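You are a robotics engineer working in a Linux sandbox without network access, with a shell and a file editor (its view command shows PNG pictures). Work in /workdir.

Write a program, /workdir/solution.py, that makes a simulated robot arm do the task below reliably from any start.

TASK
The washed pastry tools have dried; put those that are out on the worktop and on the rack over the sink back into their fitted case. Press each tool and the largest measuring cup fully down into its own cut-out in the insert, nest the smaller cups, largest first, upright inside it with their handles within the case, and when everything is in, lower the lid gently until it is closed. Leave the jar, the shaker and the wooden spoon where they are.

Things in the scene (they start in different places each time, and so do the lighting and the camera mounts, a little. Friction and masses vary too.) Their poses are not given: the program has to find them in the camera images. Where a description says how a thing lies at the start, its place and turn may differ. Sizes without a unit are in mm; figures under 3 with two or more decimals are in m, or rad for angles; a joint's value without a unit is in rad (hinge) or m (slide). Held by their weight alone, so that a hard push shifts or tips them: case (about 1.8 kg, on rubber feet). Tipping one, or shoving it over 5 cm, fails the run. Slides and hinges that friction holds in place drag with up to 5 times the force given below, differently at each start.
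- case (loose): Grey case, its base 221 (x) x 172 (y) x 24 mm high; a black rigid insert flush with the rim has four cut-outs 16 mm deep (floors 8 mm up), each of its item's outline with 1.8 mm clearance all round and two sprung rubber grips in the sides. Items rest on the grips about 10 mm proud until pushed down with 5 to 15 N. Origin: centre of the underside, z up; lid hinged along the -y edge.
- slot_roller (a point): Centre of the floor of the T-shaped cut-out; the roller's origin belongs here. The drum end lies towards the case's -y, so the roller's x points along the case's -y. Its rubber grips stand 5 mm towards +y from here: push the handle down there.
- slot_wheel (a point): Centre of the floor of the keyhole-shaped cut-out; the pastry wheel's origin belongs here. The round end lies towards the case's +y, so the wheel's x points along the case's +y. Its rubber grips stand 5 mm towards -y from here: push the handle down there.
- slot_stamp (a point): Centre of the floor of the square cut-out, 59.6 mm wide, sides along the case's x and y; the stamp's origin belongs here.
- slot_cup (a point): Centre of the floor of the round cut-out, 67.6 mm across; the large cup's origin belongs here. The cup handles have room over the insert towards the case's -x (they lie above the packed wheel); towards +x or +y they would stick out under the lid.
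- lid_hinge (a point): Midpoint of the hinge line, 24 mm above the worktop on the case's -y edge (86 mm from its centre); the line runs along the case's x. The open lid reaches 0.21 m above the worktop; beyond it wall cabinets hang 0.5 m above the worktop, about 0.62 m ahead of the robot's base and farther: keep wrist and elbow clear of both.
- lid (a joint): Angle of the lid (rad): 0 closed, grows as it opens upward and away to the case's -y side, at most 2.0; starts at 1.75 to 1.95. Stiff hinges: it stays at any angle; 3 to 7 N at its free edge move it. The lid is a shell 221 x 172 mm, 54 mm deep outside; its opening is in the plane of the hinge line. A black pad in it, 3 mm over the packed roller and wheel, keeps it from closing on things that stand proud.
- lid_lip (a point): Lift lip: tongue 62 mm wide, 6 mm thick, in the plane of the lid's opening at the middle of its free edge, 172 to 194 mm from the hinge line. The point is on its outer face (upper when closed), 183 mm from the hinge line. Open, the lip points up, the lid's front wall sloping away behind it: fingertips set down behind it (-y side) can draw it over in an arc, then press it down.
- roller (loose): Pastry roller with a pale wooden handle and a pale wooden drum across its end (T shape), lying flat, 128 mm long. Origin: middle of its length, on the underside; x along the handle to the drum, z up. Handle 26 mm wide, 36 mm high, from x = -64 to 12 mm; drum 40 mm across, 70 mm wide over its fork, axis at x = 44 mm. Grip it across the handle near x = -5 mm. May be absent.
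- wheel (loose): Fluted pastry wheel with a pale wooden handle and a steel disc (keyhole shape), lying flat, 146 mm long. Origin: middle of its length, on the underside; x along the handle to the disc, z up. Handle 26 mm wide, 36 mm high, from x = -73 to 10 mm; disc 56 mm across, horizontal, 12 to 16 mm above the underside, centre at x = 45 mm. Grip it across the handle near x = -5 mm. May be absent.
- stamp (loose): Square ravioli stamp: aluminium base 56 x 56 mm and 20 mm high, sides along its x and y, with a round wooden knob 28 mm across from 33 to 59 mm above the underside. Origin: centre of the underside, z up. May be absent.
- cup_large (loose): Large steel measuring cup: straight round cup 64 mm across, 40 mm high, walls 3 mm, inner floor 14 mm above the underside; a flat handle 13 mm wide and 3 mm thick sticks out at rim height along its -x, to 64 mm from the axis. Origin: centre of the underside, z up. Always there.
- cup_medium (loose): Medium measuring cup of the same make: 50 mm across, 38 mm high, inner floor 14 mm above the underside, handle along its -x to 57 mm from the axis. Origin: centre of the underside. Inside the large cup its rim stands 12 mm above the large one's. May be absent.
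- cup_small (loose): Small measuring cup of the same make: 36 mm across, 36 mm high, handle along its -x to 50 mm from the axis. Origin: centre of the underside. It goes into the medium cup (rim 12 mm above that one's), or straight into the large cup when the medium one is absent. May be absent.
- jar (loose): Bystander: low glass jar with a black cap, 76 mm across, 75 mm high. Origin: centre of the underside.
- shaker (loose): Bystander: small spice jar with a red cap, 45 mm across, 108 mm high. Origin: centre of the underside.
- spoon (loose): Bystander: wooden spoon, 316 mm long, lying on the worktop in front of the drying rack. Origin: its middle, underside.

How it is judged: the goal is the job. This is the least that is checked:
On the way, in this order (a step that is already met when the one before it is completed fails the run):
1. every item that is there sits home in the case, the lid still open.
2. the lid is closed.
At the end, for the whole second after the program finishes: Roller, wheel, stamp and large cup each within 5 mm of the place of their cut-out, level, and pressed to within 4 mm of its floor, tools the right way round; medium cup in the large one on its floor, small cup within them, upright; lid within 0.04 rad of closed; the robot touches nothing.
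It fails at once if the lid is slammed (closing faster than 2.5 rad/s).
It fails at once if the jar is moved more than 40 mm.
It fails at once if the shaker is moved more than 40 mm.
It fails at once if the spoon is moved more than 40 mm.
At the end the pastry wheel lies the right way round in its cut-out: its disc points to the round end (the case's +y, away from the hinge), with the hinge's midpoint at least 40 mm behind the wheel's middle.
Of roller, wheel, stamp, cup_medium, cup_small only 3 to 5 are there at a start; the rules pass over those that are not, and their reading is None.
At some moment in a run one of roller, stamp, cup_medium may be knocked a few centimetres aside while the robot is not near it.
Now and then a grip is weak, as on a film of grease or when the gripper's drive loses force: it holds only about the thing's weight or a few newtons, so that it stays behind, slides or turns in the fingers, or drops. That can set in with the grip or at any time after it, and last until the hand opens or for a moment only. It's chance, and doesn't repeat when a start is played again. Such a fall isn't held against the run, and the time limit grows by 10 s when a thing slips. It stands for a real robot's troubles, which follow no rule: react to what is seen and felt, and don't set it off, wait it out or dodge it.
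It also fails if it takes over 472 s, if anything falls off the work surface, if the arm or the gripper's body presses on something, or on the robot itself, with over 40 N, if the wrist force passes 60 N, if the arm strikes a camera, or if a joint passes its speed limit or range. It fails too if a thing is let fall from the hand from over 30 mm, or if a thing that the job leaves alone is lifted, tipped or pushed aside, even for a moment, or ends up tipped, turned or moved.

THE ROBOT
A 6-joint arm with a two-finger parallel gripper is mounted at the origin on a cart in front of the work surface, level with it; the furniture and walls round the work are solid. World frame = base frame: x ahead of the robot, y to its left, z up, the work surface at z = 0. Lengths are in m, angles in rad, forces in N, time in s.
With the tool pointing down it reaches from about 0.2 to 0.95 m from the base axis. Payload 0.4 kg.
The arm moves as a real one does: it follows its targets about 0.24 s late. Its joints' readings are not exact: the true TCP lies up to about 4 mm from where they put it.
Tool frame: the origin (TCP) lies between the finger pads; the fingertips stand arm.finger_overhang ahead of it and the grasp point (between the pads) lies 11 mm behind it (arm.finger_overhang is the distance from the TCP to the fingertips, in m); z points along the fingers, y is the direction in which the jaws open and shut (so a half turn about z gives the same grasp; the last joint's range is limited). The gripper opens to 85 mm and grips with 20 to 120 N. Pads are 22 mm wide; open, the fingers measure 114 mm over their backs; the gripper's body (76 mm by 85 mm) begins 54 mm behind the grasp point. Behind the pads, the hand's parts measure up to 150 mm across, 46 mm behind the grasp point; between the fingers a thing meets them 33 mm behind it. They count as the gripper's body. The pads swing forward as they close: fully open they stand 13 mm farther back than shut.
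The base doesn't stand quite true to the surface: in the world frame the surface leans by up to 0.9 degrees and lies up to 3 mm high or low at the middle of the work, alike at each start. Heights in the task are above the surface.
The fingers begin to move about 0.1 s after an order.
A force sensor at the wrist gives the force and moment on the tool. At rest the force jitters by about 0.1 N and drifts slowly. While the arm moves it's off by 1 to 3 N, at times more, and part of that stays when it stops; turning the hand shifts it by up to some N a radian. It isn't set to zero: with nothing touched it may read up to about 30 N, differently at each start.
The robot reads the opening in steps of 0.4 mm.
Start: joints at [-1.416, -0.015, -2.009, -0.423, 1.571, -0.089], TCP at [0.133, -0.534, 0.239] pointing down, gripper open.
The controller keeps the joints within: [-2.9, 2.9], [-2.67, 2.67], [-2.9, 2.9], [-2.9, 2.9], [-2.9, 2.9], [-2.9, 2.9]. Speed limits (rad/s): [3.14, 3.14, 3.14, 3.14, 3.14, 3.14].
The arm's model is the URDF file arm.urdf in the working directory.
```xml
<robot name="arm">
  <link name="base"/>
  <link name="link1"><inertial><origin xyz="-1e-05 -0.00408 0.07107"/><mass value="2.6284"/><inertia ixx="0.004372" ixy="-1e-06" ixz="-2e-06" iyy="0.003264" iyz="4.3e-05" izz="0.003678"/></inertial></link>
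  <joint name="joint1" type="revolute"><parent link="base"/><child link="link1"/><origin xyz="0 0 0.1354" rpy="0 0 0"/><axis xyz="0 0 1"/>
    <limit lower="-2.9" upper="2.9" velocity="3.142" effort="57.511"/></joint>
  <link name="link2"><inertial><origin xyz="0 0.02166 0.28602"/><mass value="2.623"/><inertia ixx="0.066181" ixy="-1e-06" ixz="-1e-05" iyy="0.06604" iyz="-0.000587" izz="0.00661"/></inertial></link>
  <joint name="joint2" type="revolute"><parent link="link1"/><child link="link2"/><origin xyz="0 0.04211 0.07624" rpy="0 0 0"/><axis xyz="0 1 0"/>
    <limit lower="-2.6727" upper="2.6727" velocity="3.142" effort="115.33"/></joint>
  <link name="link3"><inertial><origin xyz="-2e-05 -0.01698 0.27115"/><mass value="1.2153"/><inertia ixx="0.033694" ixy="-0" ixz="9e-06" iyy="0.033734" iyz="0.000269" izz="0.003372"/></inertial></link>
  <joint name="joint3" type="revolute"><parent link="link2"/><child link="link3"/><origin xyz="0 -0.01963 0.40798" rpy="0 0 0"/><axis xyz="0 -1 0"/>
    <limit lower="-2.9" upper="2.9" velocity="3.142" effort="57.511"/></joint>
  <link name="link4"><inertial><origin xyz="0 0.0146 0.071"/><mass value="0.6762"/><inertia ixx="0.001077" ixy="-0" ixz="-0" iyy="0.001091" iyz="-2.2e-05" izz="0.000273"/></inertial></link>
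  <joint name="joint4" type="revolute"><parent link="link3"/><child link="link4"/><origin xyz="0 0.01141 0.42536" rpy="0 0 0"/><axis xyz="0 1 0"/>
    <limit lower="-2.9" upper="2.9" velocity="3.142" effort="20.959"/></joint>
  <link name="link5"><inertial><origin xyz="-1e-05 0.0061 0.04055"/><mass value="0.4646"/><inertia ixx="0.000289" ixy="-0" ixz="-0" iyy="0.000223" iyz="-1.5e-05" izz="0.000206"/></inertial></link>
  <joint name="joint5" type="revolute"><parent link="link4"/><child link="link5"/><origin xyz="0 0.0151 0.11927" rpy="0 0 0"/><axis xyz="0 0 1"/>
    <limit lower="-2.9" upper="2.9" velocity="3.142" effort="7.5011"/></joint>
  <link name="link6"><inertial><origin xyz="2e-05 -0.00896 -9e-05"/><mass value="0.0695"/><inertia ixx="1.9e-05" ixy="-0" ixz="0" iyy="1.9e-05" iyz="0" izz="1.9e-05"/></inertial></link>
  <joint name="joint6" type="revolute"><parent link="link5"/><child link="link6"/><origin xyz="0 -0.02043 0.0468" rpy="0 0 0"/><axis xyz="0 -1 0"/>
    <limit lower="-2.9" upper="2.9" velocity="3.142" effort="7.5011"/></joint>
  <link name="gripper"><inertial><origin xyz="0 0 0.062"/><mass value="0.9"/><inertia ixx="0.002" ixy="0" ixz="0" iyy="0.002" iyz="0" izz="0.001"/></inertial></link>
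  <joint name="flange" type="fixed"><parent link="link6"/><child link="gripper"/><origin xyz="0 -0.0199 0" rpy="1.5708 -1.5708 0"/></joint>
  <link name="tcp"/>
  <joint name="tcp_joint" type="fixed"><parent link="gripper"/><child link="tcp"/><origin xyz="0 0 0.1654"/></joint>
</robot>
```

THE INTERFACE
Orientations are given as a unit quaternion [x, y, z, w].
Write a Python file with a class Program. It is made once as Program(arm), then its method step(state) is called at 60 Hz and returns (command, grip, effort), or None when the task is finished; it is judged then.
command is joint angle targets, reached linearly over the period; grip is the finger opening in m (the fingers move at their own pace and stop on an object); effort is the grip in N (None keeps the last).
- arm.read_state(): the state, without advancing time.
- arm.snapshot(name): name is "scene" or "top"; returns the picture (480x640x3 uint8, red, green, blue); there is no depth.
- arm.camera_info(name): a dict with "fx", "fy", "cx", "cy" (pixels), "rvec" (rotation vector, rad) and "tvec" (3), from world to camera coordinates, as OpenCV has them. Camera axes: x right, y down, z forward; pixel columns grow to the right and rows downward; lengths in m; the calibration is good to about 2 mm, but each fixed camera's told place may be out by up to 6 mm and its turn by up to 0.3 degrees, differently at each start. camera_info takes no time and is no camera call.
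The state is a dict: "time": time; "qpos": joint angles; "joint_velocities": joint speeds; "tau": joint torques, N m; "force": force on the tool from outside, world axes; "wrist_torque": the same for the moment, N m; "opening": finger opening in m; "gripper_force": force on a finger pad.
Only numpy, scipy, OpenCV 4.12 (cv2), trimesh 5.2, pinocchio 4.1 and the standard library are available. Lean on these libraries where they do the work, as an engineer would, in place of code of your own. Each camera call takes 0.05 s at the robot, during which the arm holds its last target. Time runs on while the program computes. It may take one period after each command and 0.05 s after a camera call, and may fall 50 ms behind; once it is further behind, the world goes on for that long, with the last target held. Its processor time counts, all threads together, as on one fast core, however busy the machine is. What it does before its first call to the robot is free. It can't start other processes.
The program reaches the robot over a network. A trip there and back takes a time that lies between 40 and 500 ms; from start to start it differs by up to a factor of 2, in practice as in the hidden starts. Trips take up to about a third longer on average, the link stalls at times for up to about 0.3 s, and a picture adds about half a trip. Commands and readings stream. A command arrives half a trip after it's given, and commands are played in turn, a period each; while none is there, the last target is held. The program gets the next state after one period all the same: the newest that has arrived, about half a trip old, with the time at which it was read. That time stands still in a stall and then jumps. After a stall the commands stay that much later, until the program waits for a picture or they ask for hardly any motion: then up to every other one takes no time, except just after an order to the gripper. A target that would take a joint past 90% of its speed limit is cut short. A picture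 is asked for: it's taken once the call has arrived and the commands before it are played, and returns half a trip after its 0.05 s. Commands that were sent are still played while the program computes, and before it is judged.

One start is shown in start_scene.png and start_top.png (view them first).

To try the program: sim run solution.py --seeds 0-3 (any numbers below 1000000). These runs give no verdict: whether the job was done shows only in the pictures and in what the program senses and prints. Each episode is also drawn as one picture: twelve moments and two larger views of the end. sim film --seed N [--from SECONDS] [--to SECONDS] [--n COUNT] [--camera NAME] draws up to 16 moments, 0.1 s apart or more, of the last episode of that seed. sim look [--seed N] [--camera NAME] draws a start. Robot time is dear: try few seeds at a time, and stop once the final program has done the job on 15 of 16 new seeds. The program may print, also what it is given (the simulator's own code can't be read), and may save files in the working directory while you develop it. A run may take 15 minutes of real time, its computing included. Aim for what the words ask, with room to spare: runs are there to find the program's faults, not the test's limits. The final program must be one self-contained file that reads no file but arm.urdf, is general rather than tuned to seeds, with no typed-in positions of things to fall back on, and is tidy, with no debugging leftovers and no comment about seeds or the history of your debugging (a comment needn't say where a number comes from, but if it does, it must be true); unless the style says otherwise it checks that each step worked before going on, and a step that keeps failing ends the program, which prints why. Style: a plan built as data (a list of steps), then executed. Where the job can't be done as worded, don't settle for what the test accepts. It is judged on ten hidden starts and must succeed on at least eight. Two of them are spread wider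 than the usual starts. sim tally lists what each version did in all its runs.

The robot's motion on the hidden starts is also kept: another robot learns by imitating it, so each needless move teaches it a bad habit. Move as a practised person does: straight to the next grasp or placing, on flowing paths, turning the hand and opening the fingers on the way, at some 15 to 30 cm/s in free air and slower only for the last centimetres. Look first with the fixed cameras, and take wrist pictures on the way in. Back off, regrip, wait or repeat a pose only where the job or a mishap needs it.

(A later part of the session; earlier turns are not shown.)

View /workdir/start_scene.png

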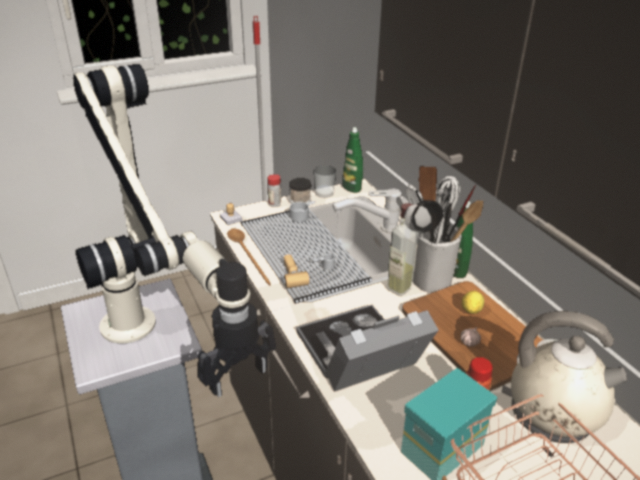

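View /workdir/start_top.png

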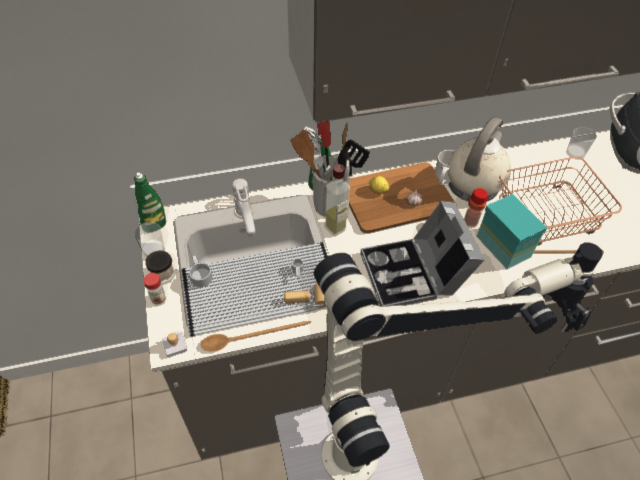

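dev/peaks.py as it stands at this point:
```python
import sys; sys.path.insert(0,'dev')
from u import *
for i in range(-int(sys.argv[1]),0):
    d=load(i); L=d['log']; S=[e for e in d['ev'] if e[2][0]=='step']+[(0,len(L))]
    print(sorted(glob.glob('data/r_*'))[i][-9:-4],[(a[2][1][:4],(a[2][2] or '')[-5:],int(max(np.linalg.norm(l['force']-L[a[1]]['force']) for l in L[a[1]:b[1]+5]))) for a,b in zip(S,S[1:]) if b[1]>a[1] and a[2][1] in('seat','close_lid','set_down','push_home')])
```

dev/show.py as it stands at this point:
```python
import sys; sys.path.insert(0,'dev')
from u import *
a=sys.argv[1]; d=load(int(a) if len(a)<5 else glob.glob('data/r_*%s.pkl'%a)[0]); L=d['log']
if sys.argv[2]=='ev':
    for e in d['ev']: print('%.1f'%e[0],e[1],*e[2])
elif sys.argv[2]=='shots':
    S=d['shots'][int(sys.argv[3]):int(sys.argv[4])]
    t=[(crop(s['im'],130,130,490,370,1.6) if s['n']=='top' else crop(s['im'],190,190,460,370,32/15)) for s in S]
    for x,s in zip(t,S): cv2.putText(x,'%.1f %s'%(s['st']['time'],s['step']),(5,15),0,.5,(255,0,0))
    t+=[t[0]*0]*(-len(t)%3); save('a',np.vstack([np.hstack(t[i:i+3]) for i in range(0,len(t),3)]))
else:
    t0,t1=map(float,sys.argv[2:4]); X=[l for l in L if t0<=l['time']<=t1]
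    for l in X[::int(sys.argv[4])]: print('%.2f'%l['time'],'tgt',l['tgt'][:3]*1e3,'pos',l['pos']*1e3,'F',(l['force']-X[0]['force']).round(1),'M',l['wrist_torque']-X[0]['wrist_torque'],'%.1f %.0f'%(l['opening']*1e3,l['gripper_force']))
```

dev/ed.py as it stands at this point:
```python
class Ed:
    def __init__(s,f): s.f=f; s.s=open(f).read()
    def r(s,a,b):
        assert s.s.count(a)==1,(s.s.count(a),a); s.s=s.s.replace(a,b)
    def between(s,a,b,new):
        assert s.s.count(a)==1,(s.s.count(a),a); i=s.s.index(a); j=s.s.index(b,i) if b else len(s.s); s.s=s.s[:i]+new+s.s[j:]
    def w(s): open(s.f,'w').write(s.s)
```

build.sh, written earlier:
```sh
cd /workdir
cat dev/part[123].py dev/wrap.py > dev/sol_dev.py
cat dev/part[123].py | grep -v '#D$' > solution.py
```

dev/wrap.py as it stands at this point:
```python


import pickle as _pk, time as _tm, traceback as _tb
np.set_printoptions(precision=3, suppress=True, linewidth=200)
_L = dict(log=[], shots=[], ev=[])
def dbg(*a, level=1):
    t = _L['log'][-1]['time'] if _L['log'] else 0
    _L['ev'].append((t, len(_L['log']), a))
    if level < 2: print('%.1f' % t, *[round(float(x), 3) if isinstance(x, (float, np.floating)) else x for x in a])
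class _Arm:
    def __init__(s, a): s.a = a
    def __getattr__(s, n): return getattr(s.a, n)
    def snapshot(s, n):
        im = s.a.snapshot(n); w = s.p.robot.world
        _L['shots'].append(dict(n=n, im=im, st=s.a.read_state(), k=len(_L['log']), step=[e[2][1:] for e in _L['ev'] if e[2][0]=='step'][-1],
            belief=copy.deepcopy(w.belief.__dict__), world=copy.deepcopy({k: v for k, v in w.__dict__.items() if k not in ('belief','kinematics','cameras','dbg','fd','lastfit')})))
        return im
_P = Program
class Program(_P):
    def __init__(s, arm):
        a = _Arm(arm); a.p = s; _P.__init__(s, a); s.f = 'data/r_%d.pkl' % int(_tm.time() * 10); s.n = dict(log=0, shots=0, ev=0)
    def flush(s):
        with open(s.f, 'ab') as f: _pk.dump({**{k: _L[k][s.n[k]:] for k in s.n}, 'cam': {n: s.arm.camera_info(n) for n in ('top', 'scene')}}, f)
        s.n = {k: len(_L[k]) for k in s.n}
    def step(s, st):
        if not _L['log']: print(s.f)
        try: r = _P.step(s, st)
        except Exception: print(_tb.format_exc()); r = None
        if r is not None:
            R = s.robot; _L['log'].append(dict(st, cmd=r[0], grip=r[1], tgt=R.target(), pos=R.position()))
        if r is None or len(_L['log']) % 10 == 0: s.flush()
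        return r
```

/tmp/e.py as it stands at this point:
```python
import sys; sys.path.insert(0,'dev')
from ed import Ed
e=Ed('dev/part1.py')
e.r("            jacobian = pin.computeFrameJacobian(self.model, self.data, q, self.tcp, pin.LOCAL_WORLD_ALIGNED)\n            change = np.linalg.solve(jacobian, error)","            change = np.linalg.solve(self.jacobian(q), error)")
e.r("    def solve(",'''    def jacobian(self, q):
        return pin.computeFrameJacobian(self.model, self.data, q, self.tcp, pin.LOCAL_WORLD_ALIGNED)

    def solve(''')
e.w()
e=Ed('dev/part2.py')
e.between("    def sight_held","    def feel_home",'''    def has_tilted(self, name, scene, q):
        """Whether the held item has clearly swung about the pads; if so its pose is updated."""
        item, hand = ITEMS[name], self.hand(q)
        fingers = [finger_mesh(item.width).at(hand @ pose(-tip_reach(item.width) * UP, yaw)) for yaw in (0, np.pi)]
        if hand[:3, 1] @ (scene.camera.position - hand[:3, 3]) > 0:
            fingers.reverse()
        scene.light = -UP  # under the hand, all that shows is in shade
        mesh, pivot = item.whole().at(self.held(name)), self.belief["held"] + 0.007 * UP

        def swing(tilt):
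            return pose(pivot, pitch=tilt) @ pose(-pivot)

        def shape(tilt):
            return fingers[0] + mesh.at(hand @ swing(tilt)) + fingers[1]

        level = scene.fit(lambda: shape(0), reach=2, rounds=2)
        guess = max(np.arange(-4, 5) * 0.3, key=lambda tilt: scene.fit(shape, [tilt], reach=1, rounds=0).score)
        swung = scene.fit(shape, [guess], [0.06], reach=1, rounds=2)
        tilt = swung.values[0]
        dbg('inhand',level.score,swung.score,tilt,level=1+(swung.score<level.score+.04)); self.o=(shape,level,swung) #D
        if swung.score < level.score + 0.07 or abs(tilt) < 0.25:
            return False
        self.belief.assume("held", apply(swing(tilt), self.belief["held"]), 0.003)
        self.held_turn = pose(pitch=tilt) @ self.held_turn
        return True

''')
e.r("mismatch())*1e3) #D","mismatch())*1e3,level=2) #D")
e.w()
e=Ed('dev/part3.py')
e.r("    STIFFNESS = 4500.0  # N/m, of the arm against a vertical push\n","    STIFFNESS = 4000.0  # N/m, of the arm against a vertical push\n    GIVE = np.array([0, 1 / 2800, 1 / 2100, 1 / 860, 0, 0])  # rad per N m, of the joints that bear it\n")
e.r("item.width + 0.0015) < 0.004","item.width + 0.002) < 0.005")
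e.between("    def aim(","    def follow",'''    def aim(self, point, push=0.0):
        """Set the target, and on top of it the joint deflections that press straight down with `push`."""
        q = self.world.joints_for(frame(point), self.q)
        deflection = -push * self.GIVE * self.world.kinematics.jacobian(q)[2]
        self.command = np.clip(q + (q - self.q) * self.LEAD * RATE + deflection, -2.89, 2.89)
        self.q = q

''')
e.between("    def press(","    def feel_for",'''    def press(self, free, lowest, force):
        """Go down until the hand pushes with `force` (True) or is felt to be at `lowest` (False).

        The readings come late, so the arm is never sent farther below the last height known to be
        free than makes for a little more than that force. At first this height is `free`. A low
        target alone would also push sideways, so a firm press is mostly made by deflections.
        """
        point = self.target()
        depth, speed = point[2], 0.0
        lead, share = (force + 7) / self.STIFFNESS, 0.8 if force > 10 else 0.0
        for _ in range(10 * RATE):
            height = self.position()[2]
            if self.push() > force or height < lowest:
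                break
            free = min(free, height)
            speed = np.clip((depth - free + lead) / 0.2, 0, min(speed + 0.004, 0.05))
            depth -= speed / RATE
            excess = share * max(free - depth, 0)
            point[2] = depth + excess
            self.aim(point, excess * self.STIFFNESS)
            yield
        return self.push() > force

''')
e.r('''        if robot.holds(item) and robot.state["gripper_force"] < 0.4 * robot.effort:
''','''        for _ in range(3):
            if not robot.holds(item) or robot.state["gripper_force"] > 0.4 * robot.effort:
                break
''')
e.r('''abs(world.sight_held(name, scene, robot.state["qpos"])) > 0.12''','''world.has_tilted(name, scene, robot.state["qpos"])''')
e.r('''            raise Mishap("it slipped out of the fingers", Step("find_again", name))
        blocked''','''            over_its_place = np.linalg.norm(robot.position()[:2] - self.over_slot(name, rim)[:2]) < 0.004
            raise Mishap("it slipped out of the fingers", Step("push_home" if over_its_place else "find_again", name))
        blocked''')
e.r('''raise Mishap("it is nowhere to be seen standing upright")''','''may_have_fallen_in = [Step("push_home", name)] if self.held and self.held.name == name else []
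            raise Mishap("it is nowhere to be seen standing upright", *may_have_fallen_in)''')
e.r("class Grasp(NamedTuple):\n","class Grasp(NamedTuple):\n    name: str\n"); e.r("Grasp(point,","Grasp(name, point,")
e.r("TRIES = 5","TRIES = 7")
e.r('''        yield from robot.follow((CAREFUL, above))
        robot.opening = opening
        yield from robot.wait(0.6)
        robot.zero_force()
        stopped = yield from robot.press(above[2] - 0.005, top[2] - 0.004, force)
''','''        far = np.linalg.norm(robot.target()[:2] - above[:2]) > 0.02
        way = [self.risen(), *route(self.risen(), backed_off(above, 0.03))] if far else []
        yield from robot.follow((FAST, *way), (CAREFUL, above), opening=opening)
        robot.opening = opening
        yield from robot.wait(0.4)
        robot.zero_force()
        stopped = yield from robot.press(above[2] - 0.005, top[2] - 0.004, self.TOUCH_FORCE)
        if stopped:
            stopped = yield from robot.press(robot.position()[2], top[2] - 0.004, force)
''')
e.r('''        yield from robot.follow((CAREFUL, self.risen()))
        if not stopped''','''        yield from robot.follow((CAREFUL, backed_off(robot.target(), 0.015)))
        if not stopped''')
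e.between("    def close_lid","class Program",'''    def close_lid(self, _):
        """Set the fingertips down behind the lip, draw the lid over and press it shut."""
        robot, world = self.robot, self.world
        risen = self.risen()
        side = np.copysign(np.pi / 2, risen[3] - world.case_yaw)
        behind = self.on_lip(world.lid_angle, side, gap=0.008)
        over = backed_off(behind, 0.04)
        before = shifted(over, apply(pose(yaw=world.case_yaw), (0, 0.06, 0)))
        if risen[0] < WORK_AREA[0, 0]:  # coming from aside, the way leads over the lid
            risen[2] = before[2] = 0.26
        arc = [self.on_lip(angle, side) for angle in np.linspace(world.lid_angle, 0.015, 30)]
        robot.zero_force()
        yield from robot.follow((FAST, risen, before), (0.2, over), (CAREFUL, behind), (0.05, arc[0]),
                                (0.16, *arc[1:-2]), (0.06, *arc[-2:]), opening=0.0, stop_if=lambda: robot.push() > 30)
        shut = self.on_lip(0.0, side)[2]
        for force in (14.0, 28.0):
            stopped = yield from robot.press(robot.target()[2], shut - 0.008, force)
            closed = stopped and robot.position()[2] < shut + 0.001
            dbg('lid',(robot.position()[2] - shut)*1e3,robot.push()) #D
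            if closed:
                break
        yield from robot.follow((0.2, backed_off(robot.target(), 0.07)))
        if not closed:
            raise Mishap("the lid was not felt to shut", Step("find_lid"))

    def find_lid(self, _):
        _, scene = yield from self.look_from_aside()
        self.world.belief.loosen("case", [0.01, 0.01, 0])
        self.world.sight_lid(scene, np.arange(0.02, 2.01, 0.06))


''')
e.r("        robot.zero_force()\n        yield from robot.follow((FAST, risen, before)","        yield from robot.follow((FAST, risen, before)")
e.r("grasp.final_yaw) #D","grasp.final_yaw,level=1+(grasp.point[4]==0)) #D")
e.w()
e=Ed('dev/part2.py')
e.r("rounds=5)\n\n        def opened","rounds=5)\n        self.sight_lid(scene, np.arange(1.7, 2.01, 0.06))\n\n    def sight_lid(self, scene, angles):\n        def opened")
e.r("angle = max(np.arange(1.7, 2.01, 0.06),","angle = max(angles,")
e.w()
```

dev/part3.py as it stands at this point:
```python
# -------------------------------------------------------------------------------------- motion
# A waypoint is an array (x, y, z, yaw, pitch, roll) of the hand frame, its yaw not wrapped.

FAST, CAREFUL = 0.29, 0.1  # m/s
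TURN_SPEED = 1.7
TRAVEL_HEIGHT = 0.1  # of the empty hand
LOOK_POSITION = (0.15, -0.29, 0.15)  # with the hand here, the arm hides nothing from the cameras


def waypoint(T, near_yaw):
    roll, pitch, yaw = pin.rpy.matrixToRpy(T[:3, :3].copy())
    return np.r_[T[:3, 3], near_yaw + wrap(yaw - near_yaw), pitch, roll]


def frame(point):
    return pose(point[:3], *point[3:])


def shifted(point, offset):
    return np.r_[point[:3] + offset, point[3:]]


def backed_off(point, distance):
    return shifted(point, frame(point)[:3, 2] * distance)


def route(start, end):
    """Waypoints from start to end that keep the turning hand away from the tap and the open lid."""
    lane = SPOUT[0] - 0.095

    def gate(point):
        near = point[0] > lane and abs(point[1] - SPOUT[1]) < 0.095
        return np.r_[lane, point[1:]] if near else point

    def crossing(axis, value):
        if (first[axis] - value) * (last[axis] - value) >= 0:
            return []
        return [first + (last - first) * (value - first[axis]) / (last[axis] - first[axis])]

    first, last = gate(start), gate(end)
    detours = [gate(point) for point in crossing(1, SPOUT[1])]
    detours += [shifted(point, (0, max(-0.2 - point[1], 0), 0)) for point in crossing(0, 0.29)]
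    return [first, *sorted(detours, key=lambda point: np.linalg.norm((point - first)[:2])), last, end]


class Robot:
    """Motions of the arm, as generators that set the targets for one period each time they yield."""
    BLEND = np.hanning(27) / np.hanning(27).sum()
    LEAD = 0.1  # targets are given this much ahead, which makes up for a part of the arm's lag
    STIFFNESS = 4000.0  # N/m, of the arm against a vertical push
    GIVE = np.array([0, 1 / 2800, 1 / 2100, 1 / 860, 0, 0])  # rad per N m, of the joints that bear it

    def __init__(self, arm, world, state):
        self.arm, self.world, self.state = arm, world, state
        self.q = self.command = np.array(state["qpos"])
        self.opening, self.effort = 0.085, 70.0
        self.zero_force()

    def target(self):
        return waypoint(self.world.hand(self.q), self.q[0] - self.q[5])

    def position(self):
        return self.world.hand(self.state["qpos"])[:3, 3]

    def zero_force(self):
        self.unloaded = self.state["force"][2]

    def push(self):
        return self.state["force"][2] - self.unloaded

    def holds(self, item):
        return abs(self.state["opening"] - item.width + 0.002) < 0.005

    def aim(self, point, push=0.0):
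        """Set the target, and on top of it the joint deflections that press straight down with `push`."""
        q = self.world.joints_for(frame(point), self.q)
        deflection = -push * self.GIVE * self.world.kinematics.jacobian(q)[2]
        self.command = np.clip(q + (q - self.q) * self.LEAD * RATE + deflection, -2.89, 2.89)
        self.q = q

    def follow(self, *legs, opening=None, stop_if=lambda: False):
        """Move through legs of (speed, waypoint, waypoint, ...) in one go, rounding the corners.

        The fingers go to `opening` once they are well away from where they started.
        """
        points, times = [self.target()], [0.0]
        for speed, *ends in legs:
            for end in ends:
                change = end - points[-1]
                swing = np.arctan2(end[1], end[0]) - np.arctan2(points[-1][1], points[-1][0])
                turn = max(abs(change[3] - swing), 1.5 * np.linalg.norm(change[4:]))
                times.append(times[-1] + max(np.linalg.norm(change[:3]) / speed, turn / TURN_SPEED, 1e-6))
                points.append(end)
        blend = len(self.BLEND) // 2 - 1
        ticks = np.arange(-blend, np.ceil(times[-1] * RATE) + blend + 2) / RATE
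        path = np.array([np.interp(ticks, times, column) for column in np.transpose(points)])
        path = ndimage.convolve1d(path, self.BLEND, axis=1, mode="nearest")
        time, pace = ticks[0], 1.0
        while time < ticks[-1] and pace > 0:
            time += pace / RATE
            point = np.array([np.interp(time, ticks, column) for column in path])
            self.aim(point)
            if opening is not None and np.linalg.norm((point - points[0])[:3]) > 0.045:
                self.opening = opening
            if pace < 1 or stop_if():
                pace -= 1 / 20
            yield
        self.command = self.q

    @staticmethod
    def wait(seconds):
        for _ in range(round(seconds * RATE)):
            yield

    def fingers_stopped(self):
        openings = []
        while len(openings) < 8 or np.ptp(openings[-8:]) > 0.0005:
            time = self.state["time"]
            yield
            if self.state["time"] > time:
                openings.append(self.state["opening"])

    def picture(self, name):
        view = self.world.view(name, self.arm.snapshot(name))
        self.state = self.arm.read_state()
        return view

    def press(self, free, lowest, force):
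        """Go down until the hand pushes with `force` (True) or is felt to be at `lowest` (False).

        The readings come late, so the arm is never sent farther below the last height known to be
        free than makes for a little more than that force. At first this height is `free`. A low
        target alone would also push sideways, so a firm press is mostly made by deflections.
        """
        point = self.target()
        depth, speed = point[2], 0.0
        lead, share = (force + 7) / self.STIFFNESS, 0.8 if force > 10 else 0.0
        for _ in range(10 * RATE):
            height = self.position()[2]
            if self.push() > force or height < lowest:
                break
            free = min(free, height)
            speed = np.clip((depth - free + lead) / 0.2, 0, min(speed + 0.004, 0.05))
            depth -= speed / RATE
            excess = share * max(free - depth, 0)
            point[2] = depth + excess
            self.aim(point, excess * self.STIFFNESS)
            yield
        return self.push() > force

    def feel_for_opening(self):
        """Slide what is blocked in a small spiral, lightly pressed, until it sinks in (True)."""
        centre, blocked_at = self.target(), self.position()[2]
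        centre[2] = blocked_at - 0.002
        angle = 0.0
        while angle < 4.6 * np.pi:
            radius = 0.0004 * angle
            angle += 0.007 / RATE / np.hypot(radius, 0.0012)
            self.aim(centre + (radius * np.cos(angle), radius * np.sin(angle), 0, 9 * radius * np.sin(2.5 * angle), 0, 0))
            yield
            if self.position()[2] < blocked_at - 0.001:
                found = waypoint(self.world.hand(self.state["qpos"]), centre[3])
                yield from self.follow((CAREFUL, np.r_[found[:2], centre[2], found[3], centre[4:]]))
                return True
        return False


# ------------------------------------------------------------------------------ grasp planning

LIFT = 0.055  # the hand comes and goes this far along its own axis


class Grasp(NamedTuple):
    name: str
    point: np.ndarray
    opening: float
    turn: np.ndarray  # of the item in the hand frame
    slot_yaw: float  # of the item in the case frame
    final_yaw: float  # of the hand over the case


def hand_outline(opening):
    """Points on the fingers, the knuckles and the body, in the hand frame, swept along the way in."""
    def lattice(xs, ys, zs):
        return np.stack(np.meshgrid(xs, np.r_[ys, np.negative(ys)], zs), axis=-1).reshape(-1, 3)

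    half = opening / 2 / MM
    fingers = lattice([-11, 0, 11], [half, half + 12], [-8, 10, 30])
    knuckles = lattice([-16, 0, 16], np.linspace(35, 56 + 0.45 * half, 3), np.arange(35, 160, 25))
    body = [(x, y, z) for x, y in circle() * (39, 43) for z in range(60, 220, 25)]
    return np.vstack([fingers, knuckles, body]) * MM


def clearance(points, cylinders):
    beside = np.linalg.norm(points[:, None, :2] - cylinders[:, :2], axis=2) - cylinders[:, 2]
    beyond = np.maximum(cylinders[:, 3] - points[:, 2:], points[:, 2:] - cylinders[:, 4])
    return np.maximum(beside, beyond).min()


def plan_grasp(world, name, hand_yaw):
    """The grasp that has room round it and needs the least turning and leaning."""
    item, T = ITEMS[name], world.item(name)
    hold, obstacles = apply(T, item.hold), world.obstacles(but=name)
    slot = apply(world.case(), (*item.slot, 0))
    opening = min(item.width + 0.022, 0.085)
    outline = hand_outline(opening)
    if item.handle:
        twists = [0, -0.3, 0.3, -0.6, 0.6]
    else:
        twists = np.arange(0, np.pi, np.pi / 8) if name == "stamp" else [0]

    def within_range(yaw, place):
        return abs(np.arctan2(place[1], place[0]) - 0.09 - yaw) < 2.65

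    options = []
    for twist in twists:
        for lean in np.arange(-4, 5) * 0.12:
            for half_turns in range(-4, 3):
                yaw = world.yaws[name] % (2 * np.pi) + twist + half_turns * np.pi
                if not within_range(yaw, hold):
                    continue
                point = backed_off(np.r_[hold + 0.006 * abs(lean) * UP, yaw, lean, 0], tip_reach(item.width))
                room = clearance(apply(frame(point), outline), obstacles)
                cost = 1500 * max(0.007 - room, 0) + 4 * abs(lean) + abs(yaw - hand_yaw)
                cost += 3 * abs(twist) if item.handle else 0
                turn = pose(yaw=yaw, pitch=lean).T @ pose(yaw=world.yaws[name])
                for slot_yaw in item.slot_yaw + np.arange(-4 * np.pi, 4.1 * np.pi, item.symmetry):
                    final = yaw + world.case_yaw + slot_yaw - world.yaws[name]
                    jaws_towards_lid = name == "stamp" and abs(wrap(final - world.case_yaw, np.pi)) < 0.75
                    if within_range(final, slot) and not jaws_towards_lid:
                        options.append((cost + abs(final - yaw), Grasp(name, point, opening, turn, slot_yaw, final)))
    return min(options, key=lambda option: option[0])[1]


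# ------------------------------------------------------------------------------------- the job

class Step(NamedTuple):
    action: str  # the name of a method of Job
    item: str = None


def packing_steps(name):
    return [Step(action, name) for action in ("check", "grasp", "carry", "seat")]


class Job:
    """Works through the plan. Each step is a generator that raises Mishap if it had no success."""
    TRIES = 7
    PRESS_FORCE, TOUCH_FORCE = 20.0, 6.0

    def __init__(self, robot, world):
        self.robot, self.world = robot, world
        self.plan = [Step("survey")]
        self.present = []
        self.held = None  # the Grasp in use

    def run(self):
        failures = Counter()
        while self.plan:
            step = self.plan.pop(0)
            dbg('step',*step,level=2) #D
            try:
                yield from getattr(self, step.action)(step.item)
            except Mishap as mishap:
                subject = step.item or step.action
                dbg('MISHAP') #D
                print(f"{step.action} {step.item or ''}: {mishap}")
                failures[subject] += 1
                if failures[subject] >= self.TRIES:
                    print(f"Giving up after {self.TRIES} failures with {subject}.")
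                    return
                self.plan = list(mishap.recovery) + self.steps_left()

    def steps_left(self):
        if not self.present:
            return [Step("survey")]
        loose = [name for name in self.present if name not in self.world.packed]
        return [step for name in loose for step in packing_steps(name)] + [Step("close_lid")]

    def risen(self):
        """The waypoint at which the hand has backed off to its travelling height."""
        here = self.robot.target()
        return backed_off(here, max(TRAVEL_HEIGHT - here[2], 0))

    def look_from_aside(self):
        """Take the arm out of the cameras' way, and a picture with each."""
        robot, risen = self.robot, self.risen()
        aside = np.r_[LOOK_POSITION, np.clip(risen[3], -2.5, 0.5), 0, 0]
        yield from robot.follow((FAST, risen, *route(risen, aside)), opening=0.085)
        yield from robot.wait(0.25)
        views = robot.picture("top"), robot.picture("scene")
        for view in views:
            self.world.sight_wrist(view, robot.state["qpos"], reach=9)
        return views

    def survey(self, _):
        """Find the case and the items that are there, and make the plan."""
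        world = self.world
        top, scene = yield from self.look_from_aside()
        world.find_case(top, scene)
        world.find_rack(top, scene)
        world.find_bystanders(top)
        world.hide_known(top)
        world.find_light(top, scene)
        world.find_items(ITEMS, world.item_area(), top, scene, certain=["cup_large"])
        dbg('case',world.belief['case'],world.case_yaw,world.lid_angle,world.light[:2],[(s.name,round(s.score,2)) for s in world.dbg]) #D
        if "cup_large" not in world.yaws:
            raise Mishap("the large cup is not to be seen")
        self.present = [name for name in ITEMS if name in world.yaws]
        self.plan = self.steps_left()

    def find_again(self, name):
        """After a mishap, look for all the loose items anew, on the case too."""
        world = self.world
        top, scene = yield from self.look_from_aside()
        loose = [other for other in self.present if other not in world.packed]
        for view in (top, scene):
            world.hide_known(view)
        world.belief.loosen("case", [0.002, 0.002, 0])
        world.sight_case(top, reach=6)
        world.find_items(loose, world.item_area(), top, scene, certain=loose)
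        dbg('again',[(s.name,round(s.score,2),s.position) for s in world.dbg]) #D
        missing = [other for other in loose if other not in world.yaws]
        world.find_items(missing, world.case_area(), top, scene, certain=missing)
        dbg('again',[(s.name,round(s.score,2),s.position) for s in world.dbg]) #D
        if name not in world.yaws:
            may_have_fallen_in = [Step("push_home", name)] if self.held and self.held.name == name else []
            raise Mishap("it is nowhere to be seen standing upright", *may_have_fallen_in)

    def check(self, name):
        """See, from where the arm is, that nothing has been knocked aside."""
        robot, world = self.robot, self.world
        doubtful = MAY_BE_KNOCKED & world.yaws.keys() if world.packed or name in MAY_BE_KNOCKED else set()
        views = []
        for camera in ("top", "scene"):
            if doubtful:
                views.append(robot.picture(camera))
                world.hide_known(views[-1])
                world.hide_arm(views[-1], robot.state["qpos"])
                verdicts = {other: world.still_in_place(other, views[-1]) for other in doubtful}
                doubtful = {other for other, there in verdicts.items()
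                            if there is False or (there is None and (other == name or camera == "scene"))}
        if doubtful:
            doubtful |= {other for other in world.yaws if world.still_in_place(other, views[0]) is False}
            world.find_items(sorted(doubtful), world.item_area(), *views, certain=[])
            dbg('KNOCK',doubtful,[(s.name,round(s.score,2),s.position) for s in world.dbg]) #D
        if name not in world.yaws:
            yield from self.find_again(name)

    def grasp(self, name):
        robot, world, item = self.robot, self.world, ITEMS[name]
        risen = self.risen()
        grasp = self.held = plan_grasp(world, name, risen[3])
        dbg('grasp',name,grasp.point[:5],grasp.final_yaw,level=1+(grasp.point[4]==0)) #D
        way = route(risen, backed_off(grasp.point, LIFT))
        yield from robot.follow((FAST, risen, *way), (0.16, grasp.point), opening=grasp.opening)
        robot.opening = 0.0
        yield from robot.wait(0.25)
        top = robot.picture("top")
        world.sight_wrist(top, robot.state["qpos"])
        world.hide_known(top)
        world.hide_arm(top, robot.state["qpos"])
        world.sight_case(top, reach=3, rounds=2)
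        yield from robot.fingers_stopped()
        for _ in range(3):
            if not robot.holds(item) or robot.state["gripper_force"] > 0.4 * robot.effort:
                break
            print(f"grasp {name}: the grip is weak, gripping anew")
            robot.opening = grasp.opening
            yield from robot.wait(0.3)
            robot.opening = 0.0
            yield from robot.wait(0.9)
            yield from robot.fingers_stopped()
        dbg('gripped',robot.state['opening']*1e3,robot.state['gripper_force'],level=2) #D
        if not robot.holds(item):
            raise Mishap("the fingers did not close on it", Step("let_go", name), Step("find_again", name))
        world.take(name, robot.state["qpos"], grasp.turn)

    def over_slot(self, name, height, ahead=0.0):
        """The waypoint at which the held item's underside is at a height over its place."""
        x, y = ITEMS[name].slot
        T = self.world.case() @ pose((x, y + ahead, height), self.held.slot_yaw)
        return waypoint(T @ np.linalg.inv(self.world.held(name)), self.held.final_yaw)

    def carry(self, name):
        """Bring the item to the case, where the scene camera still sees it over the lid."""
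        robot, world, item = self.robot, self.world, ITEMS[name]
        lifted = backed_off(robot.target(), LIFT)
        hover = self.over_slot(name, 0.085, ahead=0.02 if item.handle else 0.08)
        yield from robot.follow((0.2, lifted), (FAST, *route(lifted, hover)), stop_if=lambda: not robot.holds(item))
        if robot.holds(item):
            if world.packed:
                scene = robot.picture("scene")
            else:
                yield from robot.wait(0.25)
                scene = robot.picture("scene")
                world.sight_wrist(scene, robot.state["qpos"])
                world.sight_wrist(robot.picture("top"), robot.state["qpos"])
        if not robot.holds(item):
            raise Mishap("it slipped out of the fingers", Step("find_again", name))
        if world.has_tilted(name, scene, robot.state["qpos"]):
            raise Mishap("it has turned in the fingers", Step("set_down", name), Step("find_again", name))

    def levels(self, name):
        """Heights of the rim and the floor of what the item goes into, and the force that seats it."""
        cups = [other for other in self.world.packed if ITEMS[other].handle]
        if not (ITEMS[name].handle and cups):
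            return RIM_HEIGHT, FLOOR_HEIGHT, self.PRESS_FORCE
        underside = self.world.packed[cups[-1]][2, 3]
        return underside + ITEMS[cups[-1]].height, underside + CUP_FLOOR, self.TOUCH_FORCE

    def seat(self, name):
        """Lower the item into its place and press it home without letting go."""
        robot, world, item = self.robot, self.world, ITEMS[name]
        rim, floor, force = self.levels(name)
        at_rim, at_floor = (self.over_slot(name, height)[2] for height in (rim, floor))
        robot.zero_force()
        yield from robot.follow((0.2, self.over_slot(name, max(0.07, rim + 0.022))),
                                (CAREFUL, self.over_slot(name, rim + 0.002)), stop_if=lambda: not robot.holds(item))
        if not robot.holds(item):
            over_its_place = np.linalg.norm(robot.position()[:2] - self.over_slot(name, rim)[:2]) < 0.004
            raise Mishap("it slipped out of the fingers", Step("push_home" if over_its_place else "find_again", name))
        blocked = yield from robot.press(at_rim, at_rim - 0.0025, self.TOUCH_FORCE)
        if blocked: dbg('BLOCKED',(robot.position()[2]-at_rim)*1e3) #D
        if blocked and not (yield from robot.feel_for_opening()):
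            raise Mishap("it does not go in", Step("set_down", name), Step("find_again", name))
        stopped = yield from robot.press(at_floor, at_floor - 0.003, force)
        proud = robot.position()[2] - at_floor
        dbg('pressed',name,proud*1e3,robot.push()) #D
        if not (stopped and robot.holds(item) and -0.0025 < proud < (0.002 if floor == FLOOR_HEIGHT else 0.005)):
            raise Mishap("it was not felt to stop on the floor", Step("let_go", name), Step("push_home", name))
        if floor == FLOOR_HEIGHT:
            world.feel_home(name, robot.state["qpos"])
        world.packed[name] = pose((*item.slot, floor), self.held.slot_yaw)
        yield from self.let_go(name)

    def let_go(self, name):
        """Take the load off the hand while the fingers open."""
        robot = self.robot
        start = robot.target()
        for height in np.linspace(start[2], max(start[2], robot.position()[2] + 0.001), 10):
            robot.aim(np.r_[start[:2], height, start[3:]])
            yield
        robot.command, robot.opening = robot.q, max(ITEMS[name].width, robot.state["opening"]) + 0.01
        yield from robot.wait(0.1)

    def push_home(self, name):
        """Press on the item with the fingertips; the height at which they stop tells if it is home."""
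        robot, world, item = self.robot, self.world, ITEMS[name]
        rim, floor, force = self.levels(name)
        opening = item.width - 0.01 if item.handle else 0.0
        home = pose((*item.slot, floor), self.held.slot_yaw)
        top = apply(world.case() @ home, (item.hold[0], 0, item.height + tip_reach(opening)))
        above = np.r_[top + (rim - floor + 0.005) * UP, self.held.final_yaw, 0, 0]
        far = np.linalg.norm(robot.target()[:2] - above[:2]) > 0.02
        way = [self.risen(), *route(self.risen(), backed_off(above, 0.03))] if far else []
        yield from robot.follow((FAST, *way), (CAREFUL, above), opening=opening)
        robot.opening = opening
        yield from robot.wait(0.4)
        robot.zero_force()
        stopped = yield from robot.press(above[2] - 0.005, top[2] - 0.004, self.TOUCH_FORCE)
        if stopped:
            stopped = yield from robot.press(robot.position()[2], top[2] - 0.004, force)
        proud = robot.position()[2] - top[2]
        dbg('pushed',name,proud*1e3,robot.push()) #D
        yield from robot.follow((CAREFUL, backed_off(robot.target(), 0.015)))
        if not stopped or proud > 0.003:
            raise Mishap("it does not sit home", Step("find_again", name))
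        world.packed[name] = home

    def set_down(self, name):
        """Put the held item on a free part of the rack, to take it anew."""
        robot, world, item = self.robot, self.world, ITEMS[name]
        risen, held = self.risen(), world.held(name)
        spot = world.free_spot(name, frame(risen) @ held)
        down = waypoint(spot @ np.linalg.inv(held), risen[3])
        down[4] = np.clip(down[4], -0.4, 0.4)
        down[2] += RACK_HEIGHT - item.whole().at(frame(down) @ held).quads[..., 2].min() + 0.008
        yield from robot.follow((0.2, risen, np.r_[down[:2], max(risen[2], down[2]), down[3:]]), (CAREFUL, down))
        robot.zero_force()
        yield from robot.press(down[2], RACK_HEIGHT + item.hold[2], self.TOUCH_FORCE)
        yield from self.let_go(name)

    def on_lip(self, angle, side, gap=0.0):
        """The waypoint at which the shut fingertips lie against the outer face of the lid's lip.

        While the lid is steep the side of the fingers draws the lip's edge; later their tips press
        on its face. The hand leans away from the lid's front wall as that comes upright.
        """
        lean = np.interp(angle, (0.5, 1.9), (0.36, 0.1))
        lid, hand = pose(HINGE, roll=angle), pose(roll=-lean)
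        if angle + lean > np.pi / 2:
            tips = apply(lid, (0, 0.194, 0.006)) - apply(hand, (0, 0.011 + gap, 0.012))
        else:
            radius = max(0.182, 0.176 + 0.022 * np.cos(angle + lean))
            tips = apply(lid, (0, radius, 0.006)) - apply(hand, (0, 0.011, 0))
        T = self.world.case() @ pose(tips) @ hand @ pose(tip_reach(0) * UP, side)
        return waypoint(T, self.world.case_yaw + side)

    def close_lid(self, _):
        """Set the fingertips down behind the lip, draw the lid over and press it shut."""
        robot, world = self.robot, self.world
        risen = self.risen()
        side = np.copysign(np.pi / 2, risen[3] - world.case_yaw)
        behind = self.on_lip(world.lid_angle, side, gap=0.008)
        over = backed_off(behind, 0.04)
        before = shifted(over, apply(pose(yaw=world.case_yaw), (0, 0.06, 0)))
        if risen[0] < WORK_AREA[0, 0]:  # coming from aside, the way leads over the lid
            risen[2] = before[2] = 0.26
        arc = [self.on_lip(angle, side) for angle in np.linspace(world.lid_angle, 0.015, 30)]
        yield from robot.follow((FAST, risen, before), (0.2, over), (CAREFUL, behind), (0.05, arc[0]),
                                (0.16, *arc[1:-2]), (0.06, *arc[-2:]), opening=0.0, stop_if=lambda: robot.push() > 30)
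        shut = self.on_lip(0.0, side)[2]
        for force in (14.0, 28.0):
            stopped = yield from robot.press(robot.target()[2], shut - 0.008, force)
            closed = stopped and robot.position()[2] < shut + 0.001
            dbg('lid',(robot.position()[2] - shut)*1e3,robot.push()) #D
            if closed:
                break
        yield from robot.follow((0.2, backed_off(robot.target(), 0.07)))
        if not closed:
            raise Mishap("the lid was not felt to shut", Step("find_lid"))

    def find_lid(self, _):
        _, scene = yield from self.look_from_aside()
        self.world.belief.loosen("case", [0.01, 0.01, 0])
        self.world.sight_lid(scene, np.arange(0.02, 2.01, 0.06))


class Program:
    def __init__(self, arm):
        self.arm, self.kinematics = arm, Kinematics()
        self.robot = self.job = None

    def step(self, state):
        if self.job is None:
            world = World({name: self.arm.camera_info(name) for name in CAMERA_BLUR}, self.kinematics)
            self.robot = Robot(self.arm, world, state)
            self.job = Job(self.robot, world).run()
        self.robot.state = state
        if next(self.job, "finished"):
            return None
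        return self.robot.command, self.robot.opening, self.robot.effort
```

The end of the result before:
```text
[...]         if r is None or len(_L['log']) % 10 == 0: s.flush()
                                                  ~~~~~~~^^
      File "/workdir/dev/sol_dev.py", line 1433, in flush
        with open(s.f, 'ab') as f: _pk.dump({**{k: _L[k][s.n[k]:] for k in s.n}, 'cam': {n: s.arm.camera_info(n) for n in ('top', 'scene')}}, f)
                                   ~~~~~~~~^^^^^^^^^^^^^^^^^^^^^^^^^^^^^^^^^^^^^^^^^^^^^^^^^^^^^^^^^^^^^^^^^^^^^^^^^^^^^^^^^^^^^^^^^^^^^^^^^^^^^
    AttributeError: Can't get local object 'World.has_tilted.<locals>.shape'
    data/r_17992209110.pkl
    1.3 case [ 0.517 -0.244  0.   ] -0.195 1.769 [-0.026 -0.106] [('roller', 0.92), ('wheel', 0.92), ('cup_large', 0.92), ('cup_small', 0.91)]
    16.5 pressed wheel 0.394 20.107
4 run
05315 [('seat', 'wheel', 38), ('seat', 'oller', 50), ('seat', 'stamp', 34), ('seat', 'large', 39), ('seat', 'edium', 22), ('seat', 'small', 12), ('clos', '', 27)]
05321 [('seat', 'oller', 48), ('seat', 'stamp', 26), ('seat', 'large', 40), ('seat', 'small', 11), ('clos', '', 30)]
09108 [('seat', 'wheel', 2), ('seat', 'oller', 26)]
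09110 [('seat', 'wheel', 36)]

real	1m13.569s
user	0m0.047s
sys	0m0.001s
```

```bash
cd /workdir; sed -i "s/'fd','lastfit'/'fd','lastfit','o'/; s/'data\/r_%d.pkl' % int(_tm.time() \* 10)/'data\/r_%d%03d.pkl' % (int(_tm.time() * 10), __import__('random').SystemRandom().randrange(1000))/" dev/wrap.py
python3 - <<'E'
import pickle,os
for f in ('data/r_17992209108.pkl','data/r_17992209110.pkl'):
    h=open(f,'rb'); K={}
    while True:
        try: x=pickle.load(h)
        except Exception: break
        k=K.setdefault(x['cam']['top']['tvec'][0],len(K))
        pickle.dump(x,open(f[:-4]+'00%d.pkl'%k,'ab'))
    os.remove(f)
E
python3 dev/peaks.py 4; for k in 108000 108001; do python3 dev/show.py $k ev | grep -e pressed -e held -e home; python3 dev/show.py $k 15 17.2 5; done
```

```text
08000 [('seat', 'wheel', 21)]
08001 [('seat', 'oller', 17)]
10000 [('seat', 'wheel', 21)]
10001 [('seat', 'wheel', 23)]
7.6 262 held [ 1.   0.  -9.6] [ 1.   -2.37 -9.61]
15.6 682 pressed wheel 0.5897862655157432 20.03027885700096
15.6 682 home [ 1.43 -0.93  0.58]
15.01 tgt [ 506.48 -322.28   35.81] pos [ 507.47 -323.43   38.29] F [0. 0. 0.] M [0. 0. 0.] 24.3 73
15.09 tgt [ 506.48 -322.28   35.79] pos [ 507.45 -323.47   37.95] F [-0.5 -0.1  1.2] M [ 0.01 -0.07  0.  ] 24.3 73
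15.18 tgt [ 506.48 -322.28   35.78] pos [ 507.48 -323.46   37.84] F [-1.3  0.9  3.3] M [ 0.2   0.13 -0.  ] 24.3 73
15.26 tgt [ 506.48 -322.28   35.77] pos [ 507.5  -323.45   37.78] F [-1.2  1.   4.2] M [ 0.19  0.14 -0.01] 24.3 73
15.34 tgt [ 506.48 -322.28   35.77] pos [ 507.51 -323.45   37.73] F [-1.4  1.3  5.2] M [ 0.24  0.2  -0.01] 24.3 74
15.43 tgt [ 506.48 -322.28   35.76] pos [ 507.5  -323.43   37.7 ] F [-1.5  1.5  5.8] M [ 0.28  0.23 -0.01] 24.3 74
15.51 tgt [ 506.48 -322.28   35.76] pos [ 507.51 -323.44   37.69] F [-1.7  1.6  6.3] M [0.29 0.25 0.  ] 24.3 74
15.59 tgt [ 506.48 -322.28   35.76] pos [ 507.52 -323.45   37.72] F [-1.7  1.6  6.6] M [ 0.29  0.27 -0.02] 24.3 74
15.68 tgt [ 506.37 -322.11   36.95] pos [ 507.41 -323.29   37.58] F [-1.6  1.7  6.7] M [ 0.3   0.26 -0.02] 24.3 74
8.4 280 held [ 0.07  0.   -7.77] [ 0.07  1.09 -7.77]
15.01 tgt [ 429.67 -357.61   49.3 ] pos [ 430.43 -357.57   55.73] F [0. 0. 0.] M [0. 0. 0.] 23.9 74
15.09 tgt [ 429.67 -357.61   49.08] pos [ 430.31 -357.76   54.89] F [0.2 0.  0.4] M [-0.01  0.01  0.01] 23.9 74
15.18 tgt [ 429.67 -357.61   48.93] pos [ 430.19 -357.82   53.7 ] F [0.6 0.4 0.9] M [-0.02  0.01  0.  ] 23.9 74
15.26 tgt [ 429.67 -357.61   48.84] pos [ 429.95 -357.72   52.2 ] F [0.1 0.4 0.4] M [-0.01  0.    0.  ] 23.9 74
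15.34 tgt [ 429.67 -357.61   48.61] pos [ 429.81 -357.67   51.05] F [0.3 0.4 0.4] M [-0.02  0.03 -0.01] 23.9 74
15.43 tgt [ 429.67 -357.61   48.14] pos [ 429.74 -357.68   50.28] F [0.5 0.4 0.4] M [-0.01  0.02  0.01] 23.9 74
15.51 tgt [ 429.67 -357.61   47.62] pos [ 429.7  -357.67   49.73] F [0.6 0.3 0.2] M [-0.03 -0.   -0.01] 23.9 74
15.59 tgt [ 429.67 -357.61   47.16] pos [ 429.67 -357.68   49.38] F [0.3 0.1 0.2] M [-0.02 -0.    0.  ] 23.9 74
15.68 tgt [ 429.67 -357.61   45.83] pos [ 429.67 -357.69   49.14] F [0.6 0.4 0.4] M [-0.02  0.01  0.  ] 23.9 74
15.76 tgt [ 429.67 -357.61   42.83] pos [ 429.65 -357.7    49.  ] F [0.7 0.3 0.4] M [-0.01 -0.01 -0.  ] 23.9 74
15.84 tgt [ 429.67 -357.61   38.7 ] pos [ 429.66 -357.71   48.81] F [0.6 0.3 0.5] M [-0.02  0.    0.01] 23.9 74
15.93 tgt [ 429.67 -357.61   35.8 ] pos [ 429.63 -357.71   48.43] F [0.6 0.2 0.5] M [-0.03 -0.01 -0.  ] 23.9 74
16.01 tgt [ 429.67 -357.61   35.37] pos [ 429.63 -357.7    47.96] F [0.6 0.2 0.5] M [-0.01  0.02  0.  ] 23.9 74
16.09 tgt [ 429.67 -357.61   35.09] pos [ 429.63 -357.7    47.49] F [0.2 0.3 0.2] M [-0.02  0.   -0.01] 23.9 74
16.18 tgt [ 429.67 -357.61   34.91] pos [ 429.77 -357.92   46.83] F [-0.5  1.   3. ] M [ 0.17  0.2  -0.  ] 23.9 75
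16.26 tgt [ 429.67 -357.61   34.79] pos [ 429.92 -358.65   45.62] F [-3.1  3.4  9.8] M [0.63 0.67 0.01] 23.9 75
16.34 tgt [ 429.67 -357.61   34.71] pos [ 430.22 -359.58   43.33] F [-3.1  2.2 10.4] M [0.42 0.75 0.01] 23.9 75
16.43 tgt [ 429.67 -357.61   34.66] pos [ 430.3  -359.35   40.52] F [-5.9  4.9 13.5] M [ 0.66  1.2  -0.02] 23.9 76
```

```bash
cd /workdir; cat > /tmp/e.py <<'E'
import sys; sys.path.insert(0,'dev')
from ed import Ed
e=Ed('dev/part3.py')
e.between("        target alone would also","    def feel_for",'''        target alone would also push sideways, so a firm press is mostly made by deflections; it
        lasts until the hand has stopped sinking.
        """
        point, firm = self.target(), force > 10
        depth, speed, heights = point[2], 0.0, {}
        lead = (1.15 * force + 6.5) / self.STIFFNESS
        for _ in range(10 * RATE):
            height = heights[self.state["time"]] = self.position()[2]
            stalled = len(heights) > 7 and np.ptp(list(heights.values())[-7:]) < 0.0002
            if self.push() > force and (stalled or not firm):
                return True
            if height < lowest:
                break
            if firm and stalled and self.push() > force / 2:
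                lead += 0.002 / RATE
            free = min(free, height)
            speed = np.clip((depth - free + lead) / 0.17, 0, min(speed + 0.004, 0.045))
            depth -= speed / RATE
            excess = 0.8 * max(free - depth, 0) if firm else 0.0
            point[2] = depth + excess
            self.aim(point, excess * self.STIFFNESS)
            yield
        return False

''')
e.r("-0.0025 < proud < (0.002 if","-0.003 < proud < (0.0025 if"); e.r("at_floor - 0.003, force","at_floor - 0.0035, force")
e.w()
E
python3 /tmp/e.py; sh dev/build.sh; cat > dev/go.sh <<'E'
cd /workdir; sim run ${3:-dev/sol_dev.py} --seeds $1 | grep -v -e drawn -e printed | sed 's/peaks.*limit)://'; python3 dev/peaks.py $2
E
time sh dev/go.sh 2-5 4
```

```text
seed 2: ran (84.79 s, 2.42 s of it while the program computed)
   {'wrist_N': 43.13, 'joint_speed': 0.57}
    data/r_17992210045543.pkl
    1.4 case [ 0.513 -0.318  0.   ] -0.268 1.868 [0.106 0.556] [('roller', 0.93), ('stamp', 0.94), ('wheel', 0.88), ('cup_large', 0.83), ('cup_small', 0.86), ('cup_medium', 0.53)]
    14.6 pressed wheel 4.517 39.027
    14.6 MISHAP
    seat wheel: it was not felt to stop on the floor
    20.5 pushed wheel 0.912 20.088
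    23.8 again [('roller', 0.93, array([0.51 , 0.171, 0.015])), ('stamp', 0.94, array([ 0.414,  0.401, -0.   ])), ('cup_large', 0.85, array([0.609, 0.203, 0.015])), ('cup_small', 0.91, array([ 0.587, -0.008,  0.015]))]
    23.8 again []
    23.8 MISHAP
    check wheel: it is nowhere to be seen standing upright
    32.4 pushed wheel 0.646 20.142
    42.6 pressed roller 0.362 23.887
    grasp stamp: the grip is weak, gripping anew
    grasp stamp: the grip is weak, gripping anew
    57.7 pressed stamp -0.245 20.024
    67.8 pressed cup_large -0.593 20.401
    76.2 pressed cup_small -0.425 6.016
    82.4 lid -1.524 14.72
seed 3: ran (65.0 s, 2.65 s of it while the program computed)
   {'wrist_N': 25.23, 'joint_speed': 0.56}
    data/r_17992210047899.pkl
    1.4 case [ 0.49  -0.358 -0.   ] -0.075 1.769 [0. 0.] [('roller', 0.86), ('stamp', 0.96), ('cup_large', 0.94), ('cup_medium', 0.89)]
    18.1 pressed roller -0.417 20.166
    32.4 pressed stamp -1.525 20.087
    43.5 pressed cup_large -0.922 20.394
    43.8 KNOCK {'cup_medium'} [('cup_medium', 0.78, array([0.539, 0.306, 0.015]))]
    56.1 pressed cup_medium -0.438 6.009
    62.5 lid -0.96 14.118
seed 4: ran (67.68 s, 2.35 s of it while the program computed)
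   {'wrist_N': 26.5, 'joint_speed': 0.56}
    data/r_17992210048302.pkl
    1.4 case [ 0.51  -0.294 -0.   ] -0.273 1.875 [0.   0.08] [('wheel', 0.93), ('stamp', 0.91), ('cup_large', 0.94), ('cup_medium', 0.93), ('cup_small', 0.94), ('roller', 0.22)]
    16.5 pressed wheel -0.243 20.118
    29.3 pressed stamp -0.577 20.118
    39.6 pressed cup_large -0.85 20.329
    49.4 pressed cup_medium -0.259 6.263
    49.7 grasp cup_small [ 0.618  0.141  0.048 -0.741 -0.24 ] -3.114
    59.0 pressed cup_small -0.592 6.371
    65.2 lid -1.425 14.411
seed 5: ran (54.18 s, 1.83 s of it while the program computed)
   {'wrist_N': 29.55, 'joint_speed': 0.55}
    data/r_17992210047290.pkl
    1.3 case [ 0.517 -0.244  0.   ] -0.195 1.769 [-0.026 -0.106] [('roller', 0.92), ('wheel', 0.92), ('cup_large', 0.92), ('cup_small', 0.91)]
    16.5 pressed wheel 0.392 20.291
    26.4 pressed roller -0.814 20.213
    32.1 inhand 0.718 0.772 0.256
    36.4 pressed cup_large -0.916 20.259
    41.1 inhand 0.751 0.793 0.247
    45.0 pressed cup_small -0.362 6.118
    51.6 lid -1.143 15.07
4 run
45543 [('seat', 'wheel', 45), ('push', 'wheel', 42), ('push', 'wheel', 25), ('seat', 'oller', 27), ('seat', 'stamp', 33), ('seat', 'large', 28), ('seat', 'small', 10), ('clos', '', 17)]
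47290 [('seat', 'wheel', 24), ('seat', 'oller', 28), ('seat', 'large', 28), ('seat', 'small', 8), ('clos', '', 20)]
47899 [('seat', 'oller', 22), ('seat', 'stamp', 21), ('seat', 'large', 24), ('seat', 'edium', 8), ('clos', '', 18)]
48302 [('seat', 'wheel', 23), ('seat', 'stamp', 22), ('seat', 'large', 27), ('seat', 'edium', 8), ('seat', 'small', 10), ('clos', '', 19)]

real	3m57.435s
user	0m0.727s
sys	0m0.109s
```

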